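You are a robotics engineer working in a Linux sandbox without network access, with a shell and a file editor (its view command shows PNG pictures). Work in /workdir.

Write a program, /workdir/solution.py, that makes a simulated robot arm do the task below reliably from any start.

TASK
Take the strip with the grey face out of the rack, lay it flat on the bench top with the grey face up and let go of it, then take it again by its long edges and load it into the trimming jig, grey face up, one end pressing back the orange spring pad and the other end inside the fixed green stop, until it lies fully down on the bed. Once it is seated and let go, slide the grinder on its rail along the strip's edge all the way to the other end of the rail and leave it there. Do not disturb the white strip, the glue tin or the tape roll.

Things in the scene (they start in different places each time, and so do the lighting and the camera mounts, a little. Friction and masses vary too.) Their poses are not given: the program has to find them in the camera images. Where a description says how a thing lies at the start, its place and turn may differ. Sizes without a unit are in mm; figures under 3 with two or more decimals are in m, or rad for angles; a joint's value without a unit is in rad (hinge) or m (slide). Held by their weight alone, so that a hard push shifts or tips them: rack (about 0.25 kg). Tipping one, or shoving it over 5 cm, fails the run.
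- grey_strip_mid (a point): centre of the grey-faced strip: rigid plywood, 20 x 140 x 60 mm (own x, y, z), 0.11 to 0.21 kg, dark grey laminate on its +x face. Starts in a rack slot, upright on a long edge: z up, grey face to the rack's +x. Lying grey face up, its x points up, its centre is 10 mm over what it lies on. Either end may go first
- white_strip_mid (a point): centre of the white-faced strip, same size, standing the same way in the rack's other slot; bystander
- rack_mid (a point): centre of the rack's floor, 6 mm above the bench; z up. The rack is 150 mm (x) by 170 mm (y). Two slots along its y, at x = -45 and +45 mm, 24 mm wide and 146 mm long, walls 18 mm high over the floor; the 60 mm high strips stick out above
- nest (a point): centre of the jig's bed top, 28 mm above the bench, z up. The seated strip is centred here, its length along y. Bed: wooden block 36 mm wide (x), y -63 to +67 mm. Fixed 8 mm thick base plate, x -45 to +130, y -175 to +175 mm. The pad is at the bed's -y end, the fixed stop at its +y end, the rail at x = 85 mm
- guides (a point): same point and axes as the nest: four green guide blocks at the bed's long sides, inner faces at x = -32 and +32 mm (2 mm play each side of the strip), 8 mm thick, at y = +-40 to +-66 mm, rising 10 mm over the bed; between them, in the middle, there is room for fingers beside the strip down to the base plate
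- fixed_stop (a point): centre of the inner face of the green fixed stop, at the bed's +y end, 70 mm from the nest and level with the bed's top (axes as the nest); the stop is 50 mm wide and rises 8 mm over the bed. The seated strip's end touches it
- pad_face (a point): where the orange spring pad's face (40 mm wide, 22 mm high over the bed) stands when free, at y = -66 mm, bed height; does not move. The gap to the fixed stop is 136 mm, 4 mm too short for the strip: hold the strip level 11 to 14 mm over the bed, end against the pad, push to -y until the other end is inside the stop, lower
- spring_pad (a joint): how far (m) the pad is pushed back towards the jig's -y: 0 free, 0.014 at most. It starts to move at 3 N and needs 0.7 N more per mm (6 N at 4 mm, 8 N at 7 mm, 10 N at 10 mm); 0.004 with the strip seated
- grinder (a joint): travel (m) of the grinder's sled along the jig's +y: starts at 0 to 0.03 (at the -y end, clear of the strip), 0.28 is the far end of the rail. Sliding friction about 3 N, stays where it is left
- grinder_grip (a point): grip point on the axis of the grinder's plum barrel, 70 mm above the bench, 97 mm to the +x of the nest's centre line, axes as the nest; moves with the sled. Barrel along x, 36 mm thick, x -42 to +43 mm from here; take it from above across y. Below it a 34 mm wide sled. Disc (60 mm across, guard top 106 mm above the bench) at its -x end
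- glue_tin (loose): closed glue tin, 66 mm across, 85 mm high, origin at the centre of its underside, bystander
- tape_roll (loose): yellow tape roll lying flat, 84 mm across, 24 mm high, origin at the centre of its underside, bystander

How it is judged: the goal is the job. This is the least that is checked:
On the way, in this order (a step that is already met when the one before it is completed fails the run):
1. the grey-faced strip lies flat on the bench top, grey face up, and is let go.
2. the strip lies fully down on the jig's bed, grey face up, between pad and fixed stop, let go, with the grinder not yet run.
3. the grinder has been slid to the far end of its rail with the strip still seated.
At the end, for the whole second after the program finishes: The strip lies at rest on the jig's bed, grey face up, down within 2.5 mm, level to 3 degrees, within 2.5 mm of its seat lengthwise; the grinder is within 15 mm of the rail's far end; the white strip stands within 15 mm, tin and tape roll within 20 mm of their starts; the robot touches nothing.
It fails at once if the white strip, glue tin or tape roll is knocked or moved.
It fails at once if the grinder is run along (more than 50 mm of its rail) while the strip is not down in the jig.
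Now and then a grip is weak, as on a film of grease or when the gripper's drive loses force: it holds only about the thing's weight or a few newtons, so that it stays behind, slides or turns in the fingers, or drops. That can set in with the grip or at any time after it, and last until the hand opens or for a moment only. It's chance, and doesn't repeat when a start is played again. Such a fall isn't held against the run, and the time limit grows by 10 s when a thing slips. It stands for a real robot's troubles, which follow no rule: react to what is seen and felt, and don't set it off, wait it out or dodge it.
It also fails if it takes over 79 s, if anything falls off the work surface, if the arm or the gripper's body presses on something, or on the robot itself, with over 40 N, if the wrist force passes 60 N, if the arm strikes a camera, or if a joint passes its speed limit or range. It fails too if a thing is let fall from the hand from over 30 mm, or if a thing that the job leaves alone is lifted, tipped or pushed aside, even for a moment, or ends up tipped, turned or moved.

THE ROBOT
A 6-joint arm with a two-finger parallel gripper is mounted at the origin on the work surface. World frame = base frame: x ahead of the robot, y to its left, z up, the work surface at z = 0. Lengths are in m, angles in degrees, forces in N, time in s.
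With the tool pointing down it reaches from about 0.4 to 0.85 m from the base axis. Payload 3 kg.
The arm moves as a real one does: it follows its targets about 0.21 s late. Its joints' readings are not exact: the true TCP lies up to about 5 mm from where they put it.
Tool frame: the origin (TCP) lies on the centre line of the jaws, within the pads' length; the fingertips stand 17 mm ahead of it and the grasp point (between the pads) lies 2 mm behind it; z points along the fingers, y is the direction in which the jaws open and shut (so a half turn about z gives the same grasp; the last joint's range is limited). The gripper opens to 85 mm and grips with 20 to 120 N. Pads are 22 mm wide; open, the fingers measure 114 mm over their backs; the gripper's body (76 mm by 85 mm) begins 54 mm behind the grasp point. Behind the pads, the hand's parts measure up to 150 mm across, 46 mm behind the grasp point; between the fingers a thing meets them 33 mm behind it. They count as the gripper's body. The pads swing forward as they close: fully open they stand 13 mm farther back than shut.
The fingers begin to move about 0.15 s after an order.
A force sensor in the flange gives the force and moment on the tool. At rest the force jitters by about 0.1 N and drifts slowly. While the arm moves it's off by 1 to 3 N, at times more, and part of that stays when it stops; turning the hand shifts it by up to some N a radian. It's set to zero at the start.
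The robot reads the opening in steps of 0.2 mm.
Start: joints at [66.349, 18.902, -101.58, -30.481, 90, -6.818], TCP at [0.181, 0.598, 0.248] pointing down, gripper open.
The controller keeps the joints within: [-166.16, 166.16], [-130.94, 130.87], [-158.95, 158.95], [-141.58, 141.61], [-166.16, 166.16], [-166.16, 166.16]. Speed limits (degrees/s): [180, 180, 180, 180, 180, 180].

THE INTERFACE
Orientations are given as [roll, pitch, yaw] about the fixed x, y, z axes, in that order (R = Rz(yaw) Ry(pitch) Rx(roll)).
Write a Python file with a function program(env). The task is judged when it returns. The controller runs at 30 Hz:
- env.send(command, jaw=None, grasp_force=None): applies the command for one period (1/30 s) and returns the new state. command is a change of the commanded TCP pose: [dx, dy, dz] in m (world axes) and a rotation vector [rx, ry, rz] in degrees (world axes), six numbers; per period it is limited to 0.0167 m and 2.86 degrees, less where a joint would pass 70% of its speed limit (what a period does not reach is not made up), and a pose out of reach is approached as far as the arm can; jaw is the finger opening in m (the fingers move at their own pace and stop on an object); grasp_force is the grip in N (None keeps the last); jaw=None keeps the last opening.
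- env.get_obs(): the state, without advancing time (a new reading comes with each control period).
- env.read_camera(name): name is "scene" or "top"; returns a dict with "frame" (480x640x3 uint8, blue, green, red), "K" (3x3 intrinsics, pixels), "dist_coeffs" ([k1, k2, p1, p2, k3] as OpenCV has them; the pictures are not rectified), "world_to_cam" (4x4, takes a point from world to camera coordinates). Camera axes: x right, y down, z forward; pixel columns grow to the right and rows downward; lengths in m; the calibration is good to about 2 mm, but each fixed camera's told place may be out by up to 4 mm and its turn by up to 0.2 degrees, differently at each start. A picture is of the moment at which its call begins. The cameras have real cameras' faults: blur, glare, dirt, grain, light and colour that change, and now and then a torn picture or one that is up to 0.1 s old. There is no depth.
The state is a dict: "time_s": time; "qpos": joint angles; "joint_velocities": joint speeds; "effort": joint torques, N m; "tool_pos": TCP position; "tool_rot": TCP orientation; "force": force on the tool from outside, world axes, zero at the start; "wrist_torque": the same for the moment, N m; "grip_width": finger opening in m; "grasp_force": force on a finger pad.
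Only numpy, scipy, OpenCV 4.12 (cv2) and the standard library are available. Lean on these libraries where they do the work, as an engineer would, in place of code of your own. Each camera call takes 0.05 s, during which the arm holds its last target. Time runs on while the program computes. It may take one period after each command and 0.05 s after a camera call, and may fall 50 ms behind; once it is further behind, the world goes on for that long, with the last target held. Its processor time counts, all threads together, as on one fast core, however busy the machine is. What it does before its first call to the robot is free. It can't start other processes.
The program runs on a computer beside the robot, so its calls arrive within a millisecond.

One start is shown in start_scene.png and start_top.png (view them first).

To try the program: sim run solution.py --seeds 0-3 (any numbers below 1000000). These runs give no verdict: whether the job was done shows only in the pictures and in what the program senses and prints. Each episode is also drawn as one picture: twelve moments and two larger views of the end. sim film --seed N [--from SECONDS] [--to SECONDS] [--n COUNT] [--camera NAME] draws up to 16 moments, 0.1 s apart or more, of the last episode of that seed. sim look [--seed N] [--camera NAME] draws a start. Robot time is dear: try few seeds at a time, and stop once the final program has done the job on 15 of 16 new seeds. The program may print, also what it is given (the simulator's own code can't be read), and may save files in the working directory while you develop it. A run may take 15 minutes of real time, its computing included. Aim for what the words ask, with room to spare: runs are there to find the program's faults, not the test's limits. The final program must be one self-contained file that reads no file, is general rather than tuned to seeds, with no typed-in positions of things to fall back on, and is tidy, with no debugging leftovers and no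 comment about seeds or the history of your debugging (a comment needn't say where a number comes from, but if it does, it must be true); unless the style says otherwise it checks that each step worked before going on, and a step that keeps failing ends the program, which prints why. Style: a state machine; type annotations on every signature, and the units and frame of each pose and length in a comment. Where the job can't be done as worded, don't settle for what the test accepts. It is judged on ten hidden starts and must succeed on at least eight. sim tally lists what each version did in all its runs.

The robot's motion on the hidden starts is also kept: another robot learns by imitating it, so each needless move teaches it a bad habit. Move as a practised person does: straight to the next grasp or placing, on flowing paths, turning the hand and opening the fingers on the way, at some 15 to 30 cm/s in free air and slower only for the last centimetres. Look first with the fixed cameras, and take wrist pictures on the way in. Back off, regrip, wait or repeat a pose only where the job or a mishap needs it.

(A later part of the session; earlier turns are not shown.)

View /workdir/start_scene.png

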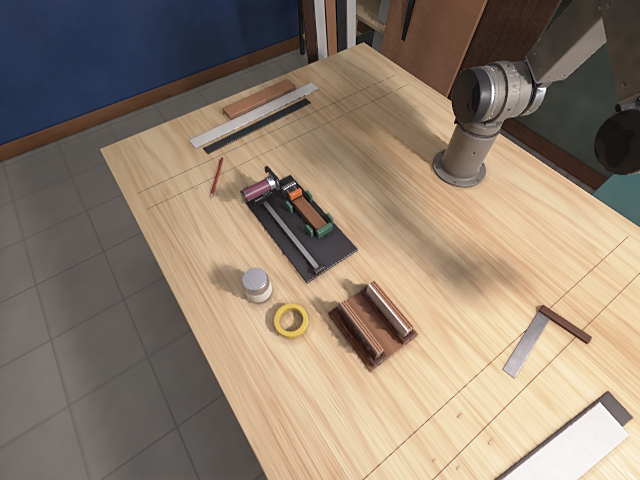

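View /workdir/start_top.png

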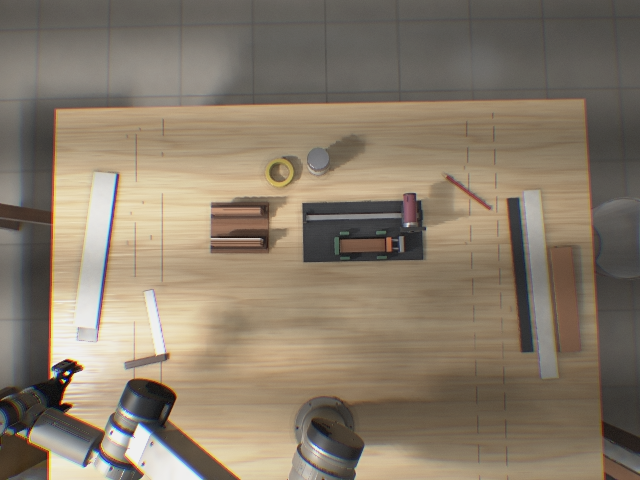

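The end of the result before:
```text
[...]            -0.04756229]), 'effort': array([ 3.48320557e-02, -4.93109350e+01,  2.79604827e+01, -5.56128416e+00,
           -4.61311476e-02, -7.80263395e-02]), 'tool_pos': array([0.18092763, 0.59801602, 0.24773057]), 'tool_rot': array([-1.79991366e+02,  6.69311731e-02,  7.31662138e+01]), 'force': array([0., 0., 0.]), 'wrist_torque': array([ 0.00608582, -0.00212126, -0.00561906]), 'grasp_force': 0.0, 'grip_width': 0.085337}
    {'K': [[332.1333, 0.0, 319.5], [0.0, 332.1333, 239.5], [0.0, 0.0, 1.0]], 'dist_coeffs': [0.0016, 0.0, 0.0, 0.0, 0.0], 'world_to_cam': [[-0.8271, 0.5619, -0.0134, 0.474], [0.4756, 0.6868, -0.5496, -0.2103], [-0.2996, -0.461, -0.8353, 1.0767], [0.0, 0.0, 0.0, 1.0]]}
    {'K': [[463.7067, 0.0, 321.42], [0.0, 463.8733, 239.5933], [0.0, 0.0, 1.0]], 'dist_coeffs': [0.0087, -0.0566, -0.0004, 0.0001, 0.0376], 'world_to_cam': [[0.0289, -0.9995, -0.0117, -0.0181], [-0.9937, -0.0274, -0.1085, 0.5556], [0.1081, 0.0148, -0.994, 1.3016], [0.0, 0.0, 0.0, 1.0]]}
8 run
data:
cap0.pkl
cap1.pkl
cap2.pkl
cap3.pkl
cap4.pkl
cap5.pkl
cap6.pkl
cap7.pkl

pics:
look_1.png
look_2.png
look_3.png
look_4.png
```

```bash
cd /workdir; cat > viz.py <<'E'
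import numpy as np, cv2, pickle
def proj(c,P):
    T=np.array(c['world_to_cam']);P=np.asarray(P,float).reshape(-1,3)
    return cv2.projectPoints(P,cv2.Rodrigues(T[:3,:3])[0],T[:3,3],np.array(c['K']),np.array(c['dist_coeffs']))[0].reshape(-1,2)
def ortho(c,img,z,x0=.25,x1=.95,y0=-.5,y1=.5,r=.002):
    xs=np.arange(x1,x0,-r);ys=np.arange(y1,y0,-r)
    X,Y=np.meshgrid(xs,ys,indexing='ij')
    uv=proj(c,np.stack([X,Y,X*0+z],-1)).reshape(*X.shape,2).astype('f4')
    return cv2.remap(img,uv[...,0],uv[...,1],cv2.INTER_CUBIC)
def load(n): return pickle.load(open(f'data/cap{n}.pkl','rb'))
if __name__=='__main__':
    ims=[]
    for n in range(8):
        d=load(n); ims.append(ortho(d['top'][0],d['top'][0]['frame'],0))
    cv2.imwrite('pics/a.png',np.vstack([np.hstack(ims[i:i+2]) for i in range(0,8,2)]))
    ims=[load(n)['scene'][0]['frame'][100:420,140:540] for n in range(8)]
    cv2.imwrite('pics/b.png',np.vstack([np.hstack(ims[i:i+4]) for i in range(0,8,4)]))
E
python3 viz.py
```

View /workdir/pics/a.png

View /workdir/pics/b.png

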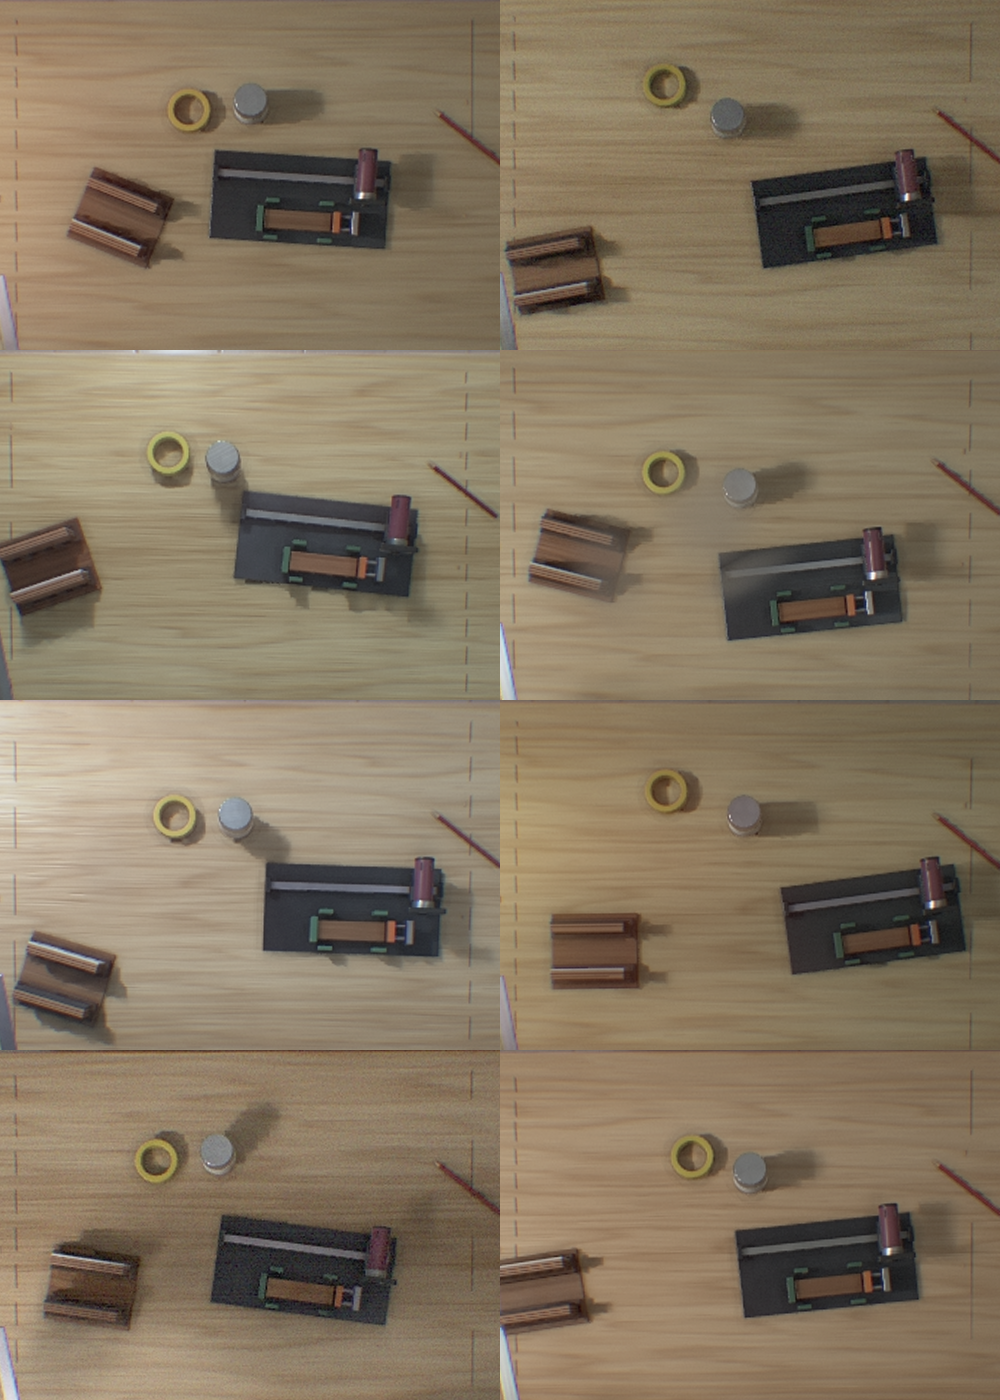

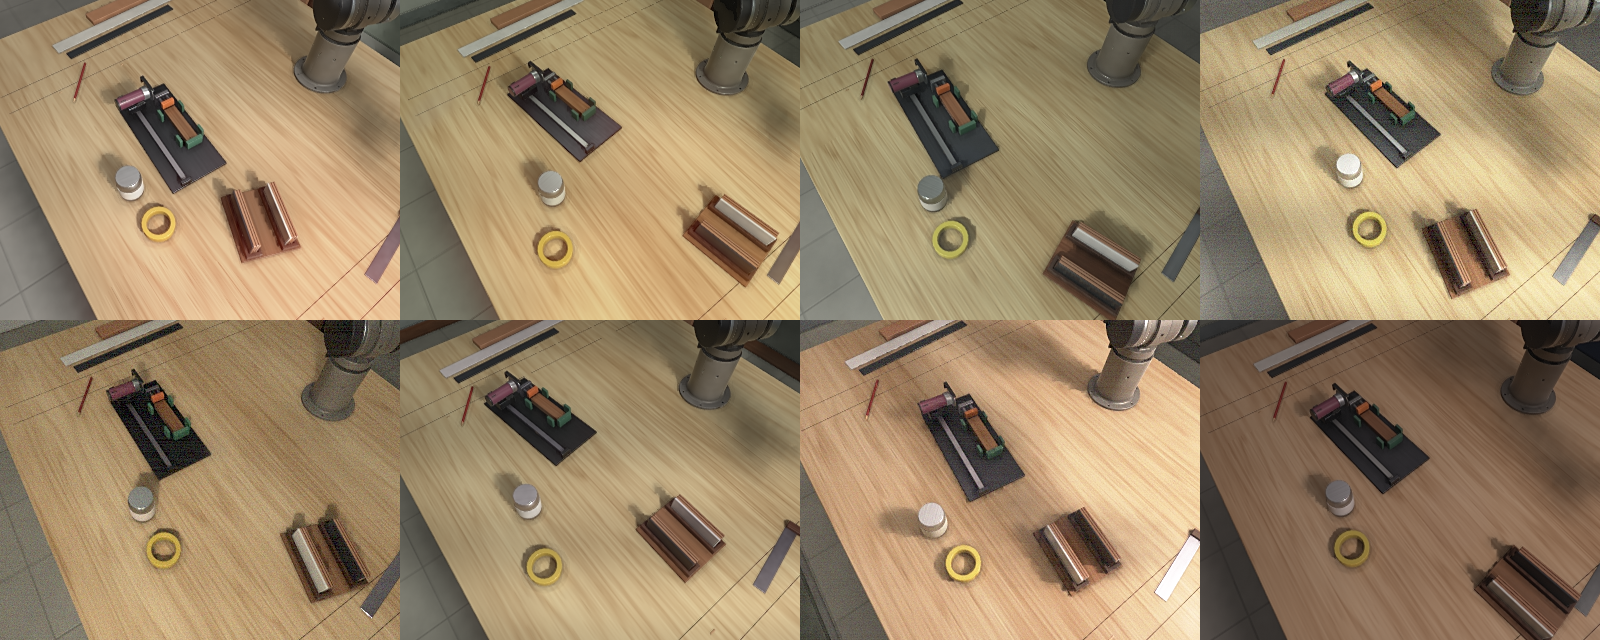

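```bash
cd /workdir; cat > z.py <<'E'
from viz import *
def avg(d,c): return np.mean([f['frame'] for f in d[c]],0).astype('u1')
Z=lambda im,s:cv2.resize(im,None,fx=s,fy=s,interpolation=cv2.INTER_CUBIC)
d=load(0);e=load(6)
a=np.hstack([Z(avg(d,'scene')[160:300,240:380],6),Z(avg(d,'scene')[250:390,330:470],6)])
b=np.hstack([Z(avg(d,'top')[160:300,290:430],6),Z(avg(d,'top')[160:300,160:300],6)])
cv2.imwrite('pics/a.png',np.vstack([a,b]))
for c in('scene','top'):
  T=d[c][0]['world_to_cam'];print(-T[:3,:3].T@T[:3,3])
E
python3 z.py
```

View /workdir/pics/a.png

```text
[0.8384124  0.38186372 0.81686442]
[ 0.4375396  -0.01273211  1.37473909]
```

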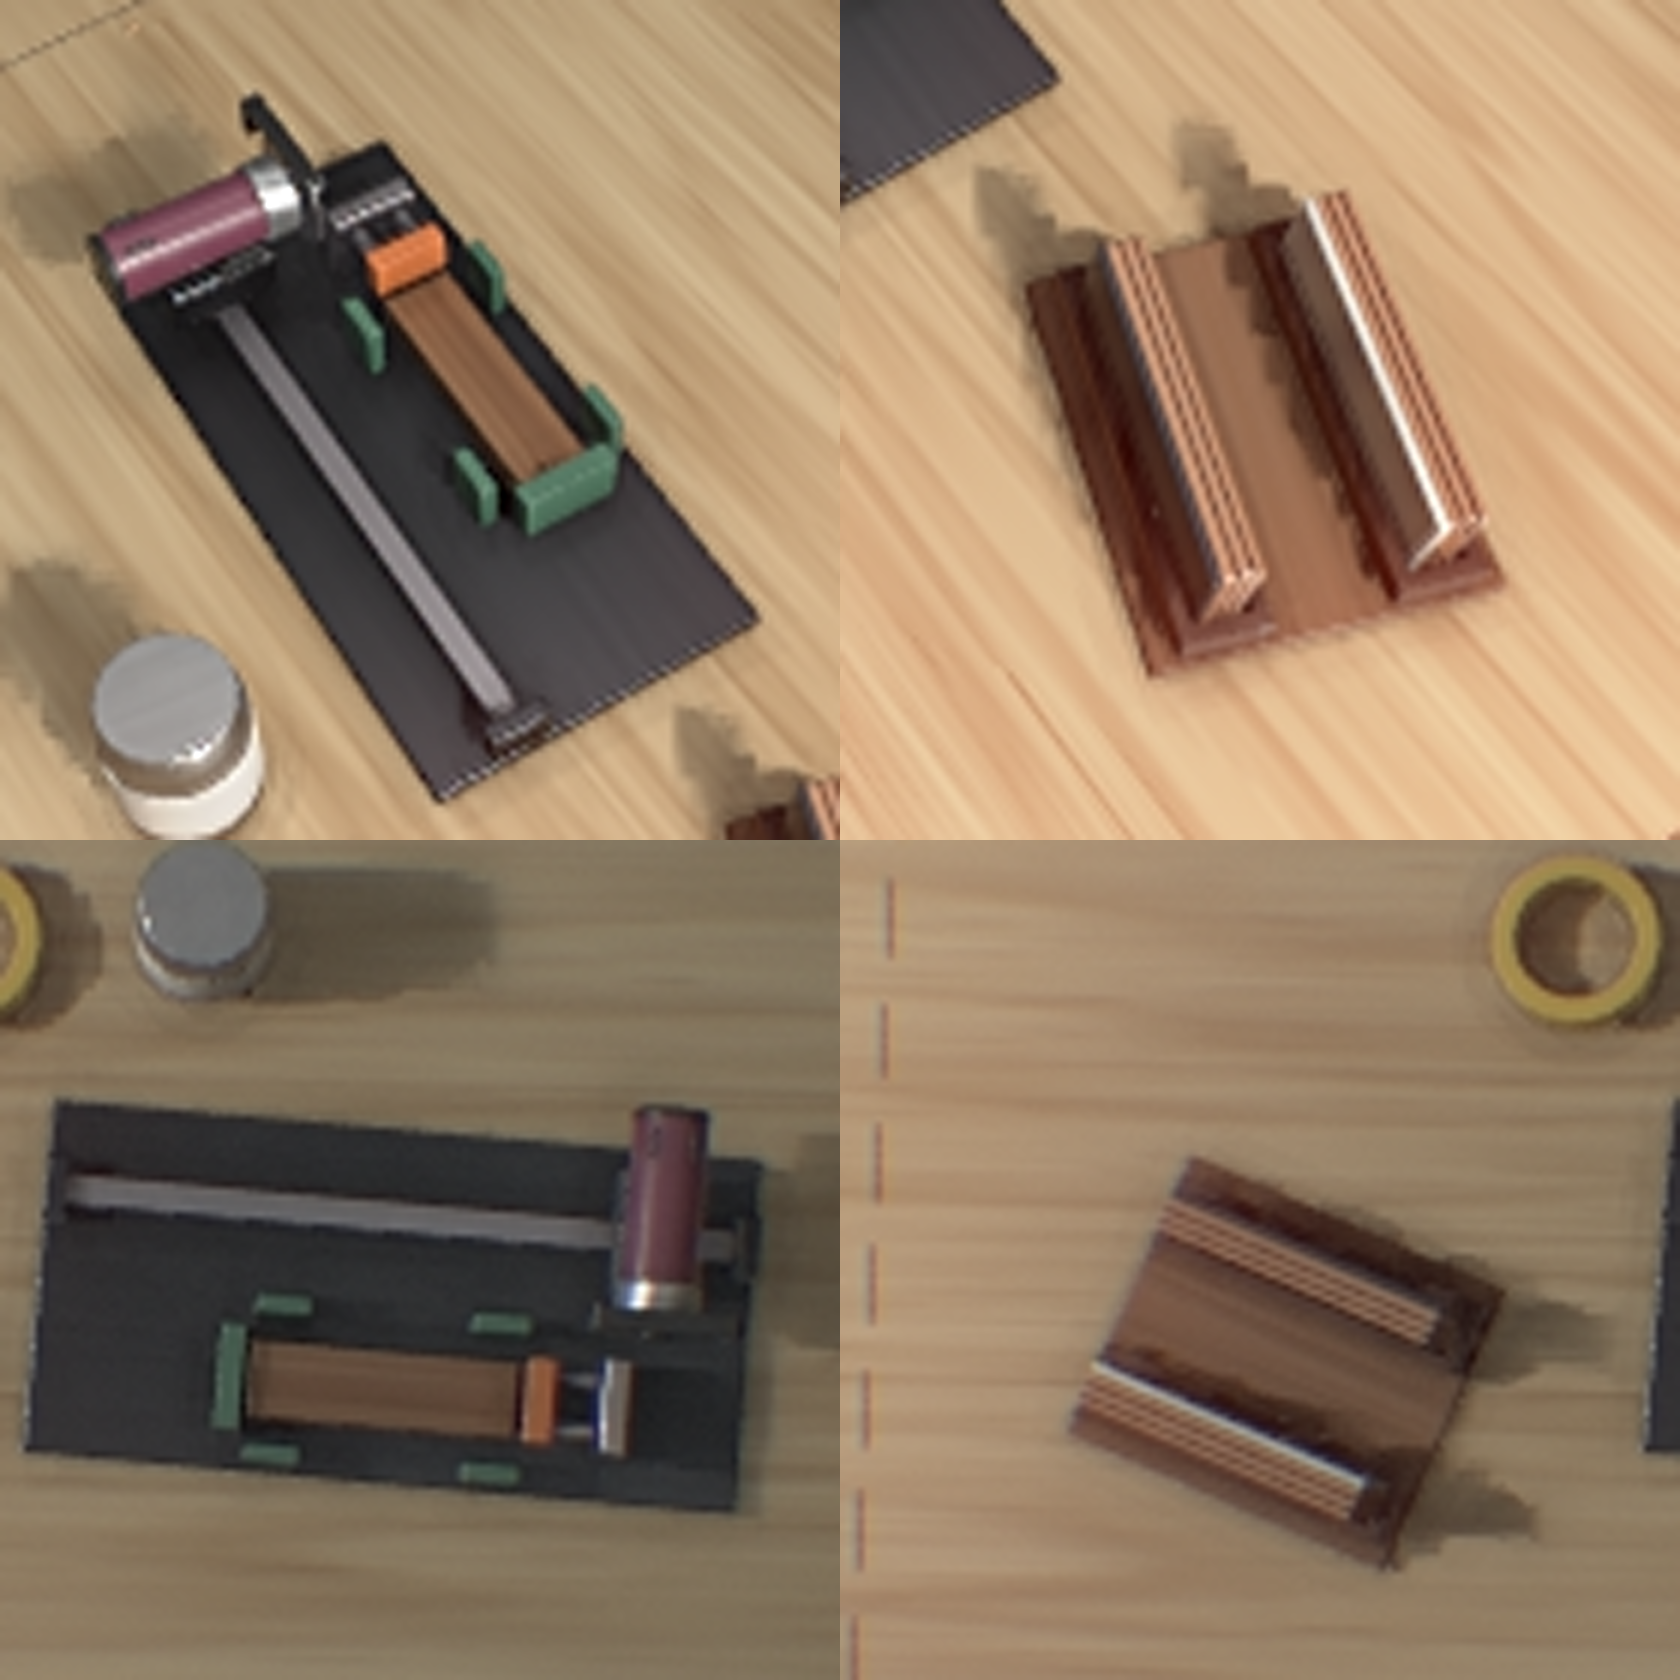

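```bash
cd /workdir; cat > ex1.py <<'E'
import numpy as np, pickle
from scipy.spatial.transform import Rotation as R, Slerp
def program(env):
    o=env.get_obs(); p=o['tool_pos'].copy(); r=R.from_euler('xyz',o['tool_rot'],degrees=True)
    log=[];pics=[]
    def go(p1,yaw,tilt,T,jaw=None,hold=15):
        nonlocal p,r
        r1=R.from_euler('z',yaw,degrees=True)*R.from_euler('y',-tilt,degrees=True)*R.from_euler('xyz',[180,0,90],degrees=True)
        p0=p.copy();sl=Slerp([0,1],R.concatenate([r,r1]));n=int(T*30)
        for i in range(1,n+hold+1):
            s=min(i/n,1);s=s*s*(3-2*s)
            pn=p0+(np.array(p1)-p0)*s;rn=sl(s)
            o=env.send(np.r_[pn-p,(rn*r.inv()).as_rotvec(degrees=True)],jaw=jaw);p,r=pn,rn
            log.append((p.copy(),r.as_rotvec(),jaw,o))
        pics.append((o,env.read_camera('scene'),env.read_camera('top')))
    go([.45,.3,.16],10,0,1.6,.045)
    go([.40,.12,.14],0,40,1.5,.02)
    go([.42,.12,.16],-30,30,1.0,.085)
    go([.5,-.15,.16],0,0,1.5,.06)
    go([.6,-.25,.2],-90,0,1.5,.0)
    pickle.dump((log,pics),open('data/ex1.pkl','wb'))
E
sim run ex1.py --seeds 3; ls pics
```

```text
seed 3: ran (11.4 s)
  peaks (forces smoothed over 0.04 s; joint_speed as a share of its limit): {'wrist_N': 0.94, 'joint_speed': 0.69}
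seed 3 drawn, picture: /workdir/pics/film_9_3.png
1 run
a.png
b.png
film_9_3.png
look_1.png
look_2.png
look_3.png
look_4.png
```

```bash
cd /workdir; cat > z.py <<'E'
from viz import *
np.set_printoptions(precision=4,suppress=True,linewidth=200)
from scipy.spatial.transform import Rotation as R
from scipy.optimize import least_squares
log,pics=pickle.load(open('data/ex1.pkl','rb'))
for i in range(0,len(log),4):
    p,r,j,o=log[i];print(round(o['time_s'],2),p,o['tool_pos'],o['qpos'].round(1),o['force'].round(2),o['wrist_torque'].round(3),j,round(o['grip_width'],4))
def fk(q,a):
    q=np.radians(q);d1,a2,a3,d4,d5,d6,a1=a
    t2=q[1];t3=q[1]-q[2];t4=t3+q[3]
    u=lambda t:np.array([np.sin(t),0,np.cos(t)])
    z=np.sin(q[4])*u(t4+np.pi/2)+np.cos(q[4])*np.array([0,1,0])*SG
    p=np.array([a1,d4,d1])+a2*u(t2)+a3*u(t3)+d5*u(t4)+d6*z
    return R.from_euler('z',q[0]).apply(p)
for SG in(1,-1):
  s=least_squares(lambda a:np.concatenate([fk(o['qpos'],a)-o['tool_pos'] for *_,o in log]),[.2,.4,.4,.07,.1,.3,0]);print(SG,s.x,np.abs(s.fun).max())
Z=lambda im,s:cv2.resize(im,None,fx=s,fy=s,interpolation=cv2.INTER_CUBIC)
cv2.imwrite('pics/a.png',np.vstack([np.hstack([p[k]['frame'] for p in pics[j:j+3]]) for k in(1,2) for j in (0,2)]))
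E
python3 z.py
```

View /workdir/pics/a.png

View /workdir/pics/film_9_3.png

```text
0.03 [0.1813 0.5976 0.2476] [0.1809 0.598  0.2477] [  66.3   18.9 -101.6  -30.5   90.    -6.8] [ 0.34 -0.07 -0.03] [ 0.001  0.004 -0.001] 0.045 0.0853
0.17 [0.1891 0.589  0.2451] [0.1809 0.598  0.2477] [  66.3   18.9 -101.6  -30.5   90.    -6.8] [-0.12 -0.05 -0.21] [ 0.    -0.007  0.001] 0.045 0.084
0.3 [0.2057 0.5705 0.2396] [0.1848 0.5934 0.2465] [  65.8   18.6 -102.4  -30.9   90.    -8. ] [-1.41  1.23 -1.16] [0.034 0.045 0.006] 0.045 0.0663
0.43 [0.2294 0.5443 0.2319] [0.1978 0.5795 0.2424] [  64.2   17.6 -104.6  -32.2   90.   -10.9] [-1.2   1.21 -0.89] [ 0.034  0.038 -0.001] 0.045 0.0466
0.57 [0.2583 0.5123 0.2225] [0.2181 0.5579 0.236 ] [  61.5   16.4 -107.8  -34.1   90.   -15.5] [-1.23  1.64  0.6 ] [ 0.024  0.026 -0.003] 0.045 0.0449
0.7 [0.2904 0.4768 0.212 ] [0.2443 0.5299 0.2277] [  57.9   15.  -111.5  -36.5   90.   -21.6] [-0.24  1.36  0.23] [ 0.025  0.025 -0.004] 0.045 0.0449
0.83 [0.3239 0.4397 0.2011] [0.2746 0.4971 0.218 ] [  53.6   13.9 -115.2  -39.1   90.   -29. ] [-0.73  3.06 -1.93] [ 0.019  0.019 -0.004] 0.045 0.0449
0.97 [0.3569 0.4031 0.1904] [0.3072 0.4617 0.2074] [  48.7   13.3 -118.6  -41.9   90.   -37.1] [-1.37  1.26 -1.14] [0.009 0.019 0.009] 0.045 0.0449
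1.1 [0.3876 0.3691 0.1803] [0.3402 0.4255 0.1976] [  43.5   13.2 -121.2  -44.5   90.   -45.5] [ 0.16  0.77 -1.35] [-0.007  0.004  0.009] 0.045 0.0449
1.23 [0.4141 0.3398 0.1717] [0.3722 0.3912 0.191 ] [  38.5   13.5 -123.   -47.    90.   -53.6] [-1.26  1.2   0.68] [-0.007  0.001  0.005] 0.045 0.0449
1.37 [0.4345 0.3172 0.1651] [0.4004 0.3598 0.1822] [  34.    14.5 -124.   -49.    90.   -60.9] [-1.36 -0.53  1.91] [-0.017 -0.009 -0.001] 0.045 0.0449
1.5 [0.447  0.3033 0.161 ] [0.4235 0.3336 0.1747] [  30.3   15.7 -124.3  -50.6   90.   -66.9] [-1.59 -0.08 -1.55] [-0.035 -0.01   0.009] 0.045 0.0449
1.63 [0.45 0.3  0.16] [0.4394 0.3152 0.1693] [  27.8   16.7 -124.4  -51.6   90.   -71.1] [-1.03 -0.57 -0.17] [-0.036 -0.021  0.008] 0.045 0.0449
1.77 [0.45 0.3  0.16] [0.447  0.3056 0.1657] [  26.5   17.3 -124.4  -52.1   90.   -73.2] [-0.5  -0.18  0.47] [-0.026 -0.005  0.008] 0.045 0.0449
1.9 [0.45 0.3  0.16] [0.4495 0.3021 0.1633] [  26.    17.7 -124.4  -52.3   90.   -73.9] [-1.04 -0.09 -0.68] [-0.006  0.006  0.005] 0.045 0.0449
2.03 [0.45 0.3  0.16] [0.4502 0.3009 0.162 ] [  25.9   17.8 -124.4  -52.4   90.   -74.1] [-0.98  0.24 -0.59] [-0.002  0.009  0.012] 0.045 0.0449
2.27 [0.4497 0.299  0.1599] [0.4505 0.3003 0.1612] [  25.8   17.9 -124.4  -52.4   90.   -74.2] [-0.97  0.34 -0.33] [-0.004  0.021  0.009] 0.02 0.0449
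2.4 [0.4476 0.2913 0.159 ] [0.4497 0.2993 0.1603] [  25.8   17.9 -124.7  -52.9   90.   -74.2] [-0.86  0.41  0.5 ] [ 0.009 -0.004  0.005] 0.02 0.0391
2.53 [0.4437 0.2773 0.1575] [0.4476 0.2953 0.1588] [  25.5   17.9 -126.5  -55.6   90.   -74.2] [-0.87  0.88  0.45] [0.034 0.014 0.01 ] 0.02 0.0205
2.67 [0.4385 0.2586 0.1554] [0.4451 0.2847 0.1579] [  24.9   18.  -129.9  -61.4   89.1  -74.3] [ 0.03  1.55 -2.27] [0.014 0.037 0.009] 0.02 0.02
2.8 [0.4324 0.2366 0.153 ] [0.4413 0.2691 0.1556] [  23.9   18.9 -134.7  -70.4   88.   -74.5] [-0.41 -0.07 -0.75] [-0.     0.086  0.017] 0.02 0.02
2.93 [0.4258 0.213  0.1503] [0.4365 0.2495 0.1523] [  22.7   21.5 -140.3  -82.8   86.7  -75. ] [-0.78  0.68 -0.59] [-0.015  0.139  0.   ] 0.02 0.02
3.07 [0.4192 0.1892 0.1477] [0.4311 0.2281 0.149 ] [  21.1   26.5 -145.7  -97.9   85.5  -75.7] [-1.59 -0.54  0.62] [-0.012  0.199  0.009] 0.02 0.02
3.2 [0.413  0.1667 0.1452] [0.4256 0.2073 0.1464] [  19.4   33.9 -150.  -114.2   84.5  -76.6] [-0.69  0.34 -0.21] [-0.018  0.251 -0.002] 0.02 0.02
3.33 [0.4075 0.147  0.143 ] [0.4213 0.1882 0.1462] [  17.7   42.3 -152.9 -129.8   83.8  -77.6] [-0.61 -1.04 -0.88] [-0.038  0.363 -0.004] 0.02 0.02
3.47 [0.4033 0.1317 0.1413] [0.4245 0.1746 0.1548] [  16.3   46.1 -153.8 -137.7   83.1  -78.2] [-1.5   0.34 -0.82] [-0.037  0.358  0.005] 0.02 0.02
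3.6 [0.4006 0.1223 0.1403] [0.4303 0.165  0.1655] [  15.2   46.6 -153.8 -140.4   82.4  -78.5] [-1.43  0.39  0.43] [-0.007  0.347  0.001] 0.02 0.02
3.73 [0.4  0.12 0.14] [0.4361 0.1584 0.1722] [  14.5   46.5 -153.4 -141.2   81.7  -78.7] [-0.49  0.19  0.41] [-0.005  0.376  0.011] 0.02 0.02
3.87 [0.4  0.12 0.14] [0.4407 0.1555 0.1788] [  14.2   46.  -152.9 -141.4   81.4  -78.7] [-1.27  0.56 -0.38] [-0.006  0.387  0.009] 0.02 0.02
4.0 [0.4  0.12 0.14] [0.4426 0.1546 0.1818] [  14.1   45.8 -152.7 -141.5   81.3  -78.7] [-0.48  0.17 -0.03] [0.005 0.394 0.005] 0.02 0.02
4.13 [0.4  0.12 0.14] [0.4433 0.1543 0.1831] [  14.    45.6 -152.7 -141.5   81.2  -78.8] [-0.87  0.   -0.21] [0.008 0.401 0.008] 0.02 0.02
4.37 [0.4003 0.12   0.1403] [0.4437 0.1542 0.1838] [  14.    45.6 -152.6 -141.5   81.2  -78.8] [-1.13  0.07 -0.23] [-0.003  0.403  0.008] 0.085 0.02
4.5 [0.4021 0.12   0.1421] [0.4446 0.1537 0.1866] [  14.    45.2 -152.6 -141.4   81.   -78.7] [-1.66  0.22  0.64] [0.004 0.388 0.011] 0.085 0.0259
4.63 [0.4052 0.12   0.1452] [0.4467 0.1512 0.1873] [  14.1   43.2 -152.4 -138.2   80.1  -76.6] [-1.56  0.69 -0.35] [ 0.007  0.399 -0.002] 0.085 0.0458
4.77 [0.409 0.12  0.149] [0.4498 0.1504 0.1895] [  14.6   39.2 -151.8 -131.8   78.5  -72.6] [-1.69  0.26 -0.69] [0.037 0.391 0.01 ] 0.085 0.0653
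4.9 [0.413 0.12  0.153] [0.4535 0.1504 0.1924] [  15.3   33.7 -150.8 -122.6   76.5  -67. ] [-1.45  0.42 -0.92] [0.054 0.36  0.005] 0.085 0.0832
5.03 [0.4165 0.12   0.1565] [0.4576 0.1505 0.1958] [  16.    27.8 -149.1 -111.9   74.6  -60.8] [ 0.06 -0.07 -1.36] [0.089 0.327 0.004] 0.085 0.085
5.17 [0.419 0.12  0.159] [0.4613 0.1506 0.1994] [  16.5   22.5 -147.2 -101.5   73.2  -54.8] [ 0.05 -0.3  -0.99] [0.118 0.294 0.011] 0.085 0.085
5.3 [0.42 0.12 0.16] [0.464  0.1505 0.2026] [  16.8   18.7 -145.3  -93.1   72.3  -50. ] [ 0.2  -0.39 -0.79] [0.131 0.251 0.   ] 0.085 0.085
5.43 [0.42 0.12 0.16] [0.4653 0.1504 0.2047] [  16.9   16.7 -144.1  -88.3   71.9  -47.2] [ 0.12 -0.3  -0.01] [ 0.135  0.251 -0.007] 0.085 0.085
5.57 [0.42 0.12 0.16] [0.4653 0.1509 0.205 ] [  17.    15.9 -143.6  -86.4   71.7  -46.1] [ 0.36 -0.4  -0.27] [ 0.129  0.243 -0.003] 0.085 0.085
5.7 [0.42 0.12 0.16] [0.4647 0.1523 0.2046] [  17.2   15.7 -143.5  -85.7   71.7  -45.7] [ 0.12 -0.28 -0.11] [ 0.134  0.239 -0.005] 0.085 0.085
5.93 [0.4201 0.1196 0.16  ] [0.4641 0.1538 0.2042] [  17.4   15.6 -143.4  -85.4   71.7  -45.5] [ 0.62 -0.37 -0.32] [ 0.13   0.239 -0.008] 0.06 0.085
6.07 [0.4227 0.1107 0.16  ] [0.4639 0.1539 0.2042] [  17.4   15.6 -143.4  -85.3   71.7  -45.5] [ 0.15 -0.69 -0.48] [ 0.132  0.23  -0.021] 0.06 0.0837
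6.2 [0.4283 0.0919 0.16  ] [0.4649 0.15   0.2042] [  16.7   15.3 -143.4  -84.9   72.2  -47. ] [-0.43 -0.49  0.08] [0.177 0.255 0.01 ] 0.06 0.0658
6.33 [0.4362 0.0654 0.16  ] [0.4693 0.1362 0.2042] [  14.2   14.4 -143.2  -83.5   74.1  -50.8] [-0.89  0.84 -1.34] [0.157 0.248 0.017] 0.06 0.06
6.47 [0.4456 0.0335 0.16  ] [0.4762 0.1144 0.204 ] [  10.5   13.1 -142.5  -80.7   76.8  -56.6] [ 0.01 -0.09 -0.71] [0.149 0.212 0.011] 0.06 0.06
6.6 [ 0.456  -0.0015  0.16  ] [0.4852 0.0862 0.2038] [   5.8   11.6 -141.   -76.1   79.8  -64. ] [0.07 0.44 1.77] [0.122 0.182 0.005] 0.06 0.06
6.73 [ 0.4666 -0.0374  0.16  ] [0.4955 0.0537 0.2035] [   0.7   10.2 -138.4  -69.8   82.7  -72.3] [ 0.41  1.08 -0.04] [0.085 0.144 0.002] 0.06 0.06
6.87 [ 0.4769 -0.0719  0.16  ] [0.5063 0.019  0.2033] [  -4.2    9.5 -134.7  -62.4   85.   -80.7] [ 0.28  0.13 -1.43] [0.062 0.1   0.   ] 0.06 0.06
7.0 [ 0.486  -0.1026  0.16  ] [ 0.517  -0.0156  0.2049] [  -8.5    9.5 -130.1  -54.6   86.5  -88.7] [ 0.73  0.1  -0.92] [0.045 0.058 0.005] 0.06 0.06
7.13 [ 0.4933 -0.1274  0.16  ] [ 0.527  -0.0479  0.208 ] [ -12.1   10.1 -125.1  -47.4   87.2  -95.7] [ 1.24  0.58 -2.84] [0.02  0.015 0.01 ] 0.06 0.06
7.27 [ 0.4982 -0.144   0.16  ] [ 0.5348 -0.0754  0.2085] [ -14.9   11.4 -120.3  -41.1   87.3 -101.4] [-0.37  0.08 -1.25] [-0.009 -0.023  0.004] 0.06 0.06
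7.4 [ 0.5  -0.15  0.16] [ 0.5405 -0.0957  0.2087] [ -16.8   12.7 -116.6  -36.5   87.3 -105.5] [-0.48  0.16 -1.25] [-0.014 -0.054  0.001] 0.06 0.06
7.53 [ 0.5  -0.15  0.16] [ 0.5436 -0.1068  0.2086] [ -17.8   13.6 -114.4  -34.    87.3 -107.7] [ 0.85 -0.12 -0.41] [-0.012 -0.074 -0.001] 0.06 0.06
7.67 [ 0.5  -0.15  0.16] [ 0.5442 -0.1119  0.2066] [ -18.3   14.1 -113.6  -33.1   87.3 -108.6] [-0.59  0.29  0.02] [ 0.009 -0.066 -0.   ] 0.06 0.06
7.8 [ 0.5  -0.15  0.16] [ 0.5441 -0.1141  0.2052] [ -18.5   14.3 -113.3  -32.8   87.3 -108.9] [-0.71 -0.26 -0.56] [ 0.007 -0.058 -0.   ] 0.06 0.06
8.03 [ 0.5001 -0.1501  0.1601] [ 0.544  -0.1153  0.2043] [ -18.6   14.5 -113.2  -32.7   87.3 -109. ] [-0.54  0.22 -0.24] [ 0.006 -0.05  -0.   ] 0.0 0.06
8.17 [ 0.5034 -0.1534  0.1614] [ 0.5442 -0.1158  0.2042] [ -18.7   14.5 -113.1  -32.6   87.3 -109. ] [-0.64  0.5  -0.95] [ 0.013 -0.059 -0.   ] 0.0 0.0586
8.3 [ 0.5104 -0.1604  0.1642] [ 0.5461 -0.1185  0.205 ] [ -18.9   14.8 -112.5  -32.2   87.3 -107.3] [-1.46  0.84  0.43] [ 0.02  -0.047  0.007] 0.0 0.0392
8.43 [ 0.5202 -0.1702  0.1681] [ 0.551  -0.1247  0.2071] [ -19.3   15.4 -111.   -31.1   87.4 -103.1] [-0.5  -0.15  0.08] [ 0.006 -0.048  0.003] 0.0 0.0192
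8.57 [ 0.532  -0.182   0.1728] [ 0.5592 -0.1328  0.2104] [ -20.1   16.5 -108.7  -29.6   88.1  -96.5] [ 0.5   0.64 -1.12] [-0.001 -0.057  0.004] 0.0 0.0005
8.7 [ 0.545 -0.195  0.178] [ 0.5698 -0.1433  0.2146] [ -21.    17.8 -105.7  -27.9   88.9  -88. ] [-0.13  0.39 -0.67] [-0.017 -0.065  0.003] 0.0 0.0
8.83 [ 0.5583 -0.2083  0.1833] [ 0.5819 -0.1554  0.2195] [ -22.    19.4 -102.4  -26.1   89.9  -78.3] [-1.17  0.47 -0.02] [-0.039 -0.064 -0.006] 0.0 0.0
8.97 [ 0.5711 -0.2211  0.1884] [ 0.5948 -0.1683  0.2246] [-23.   21.  -99.  -24.5  90.9 -68.1] [ 1.95 -1.06 -1.8 ] [-0.059 -0.056  0.002] 0.0 0.0
9.1 [ 0.5825 -0.2325  0.193 ] [ 0.6076 -0.1811  0.2297] [-23.9  22.7 -95.7 -23.2  91.8 -57.8] [ 2.04 -0.56 -0.75] [-0.075 -0.053 -0.007] 0.0 0.0
9.23 [ 0.5916 -0.2416  0.1967] [ 0.6194 -0.193   0.2345] [-24.8  24.3 -92.7 -22.2  92.7 -48. ] [ 0.64 -0.89 -1.2 ] [-0.089 -0.044 -0.016] 0.0 0.0
9.37 [ 0.5978 -0.2478  0.1991] [ 0.6295 -0.2032  0.2385] [-25.4  25.6 -90.2 -21.6  93.4 -39.6] [-0.46 -1.61 -0.54] [-0.102 -0.031 -0.018] 0.0 0.0
9.5 [ 0.6  -0.25  0.2 ] [ 0.6369 -0.2108  0.2414] [-25.9  26.6 -88.4 -21.2  93.8 -33.3] [ 1.08 -3.24  0.66] [-0.112 -0.036 -0.015] 0.0 0.0
9.63 [ 0.6  -0.25  0.2 ] [ 0.641  -0.215   0.2431] [-26.1  27.2 -87.4 -21.   94.1 -29.8] [-0.21 -1.87 -0.38] [-0.114 -0.02  -0.012] 0.0 0.0
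9.77 [ 0.6  -0.25  0.2 ] [ 0.6428 -0.216   0.2437] [-26.2  27.4 -87.  -20.9  94.3 -28.4] [ 0.33 -2.   -0.03] [-0.108 -0.011 -0.012] 0.0 0.0
9.9 [ 0.6  -0.25  0.2 ] [ 0.6435 -0.216   0.2439] [-26.2  27.5 -86.9 -20.9  94.5 -27.9] [-0.08 -2.2  -0.33] [-0.106 -0.    -0.018] 0.0 0.0
1 [-0.052   0.2962  0.1603  0.0637  0.169  -0.0823  0.1977] 0.03235846033491446
-1 [ 0.2755  0.3619  0.3148  0.0742  0.232   0.2099 -0.    ] 3.4094588263755554e-11
```

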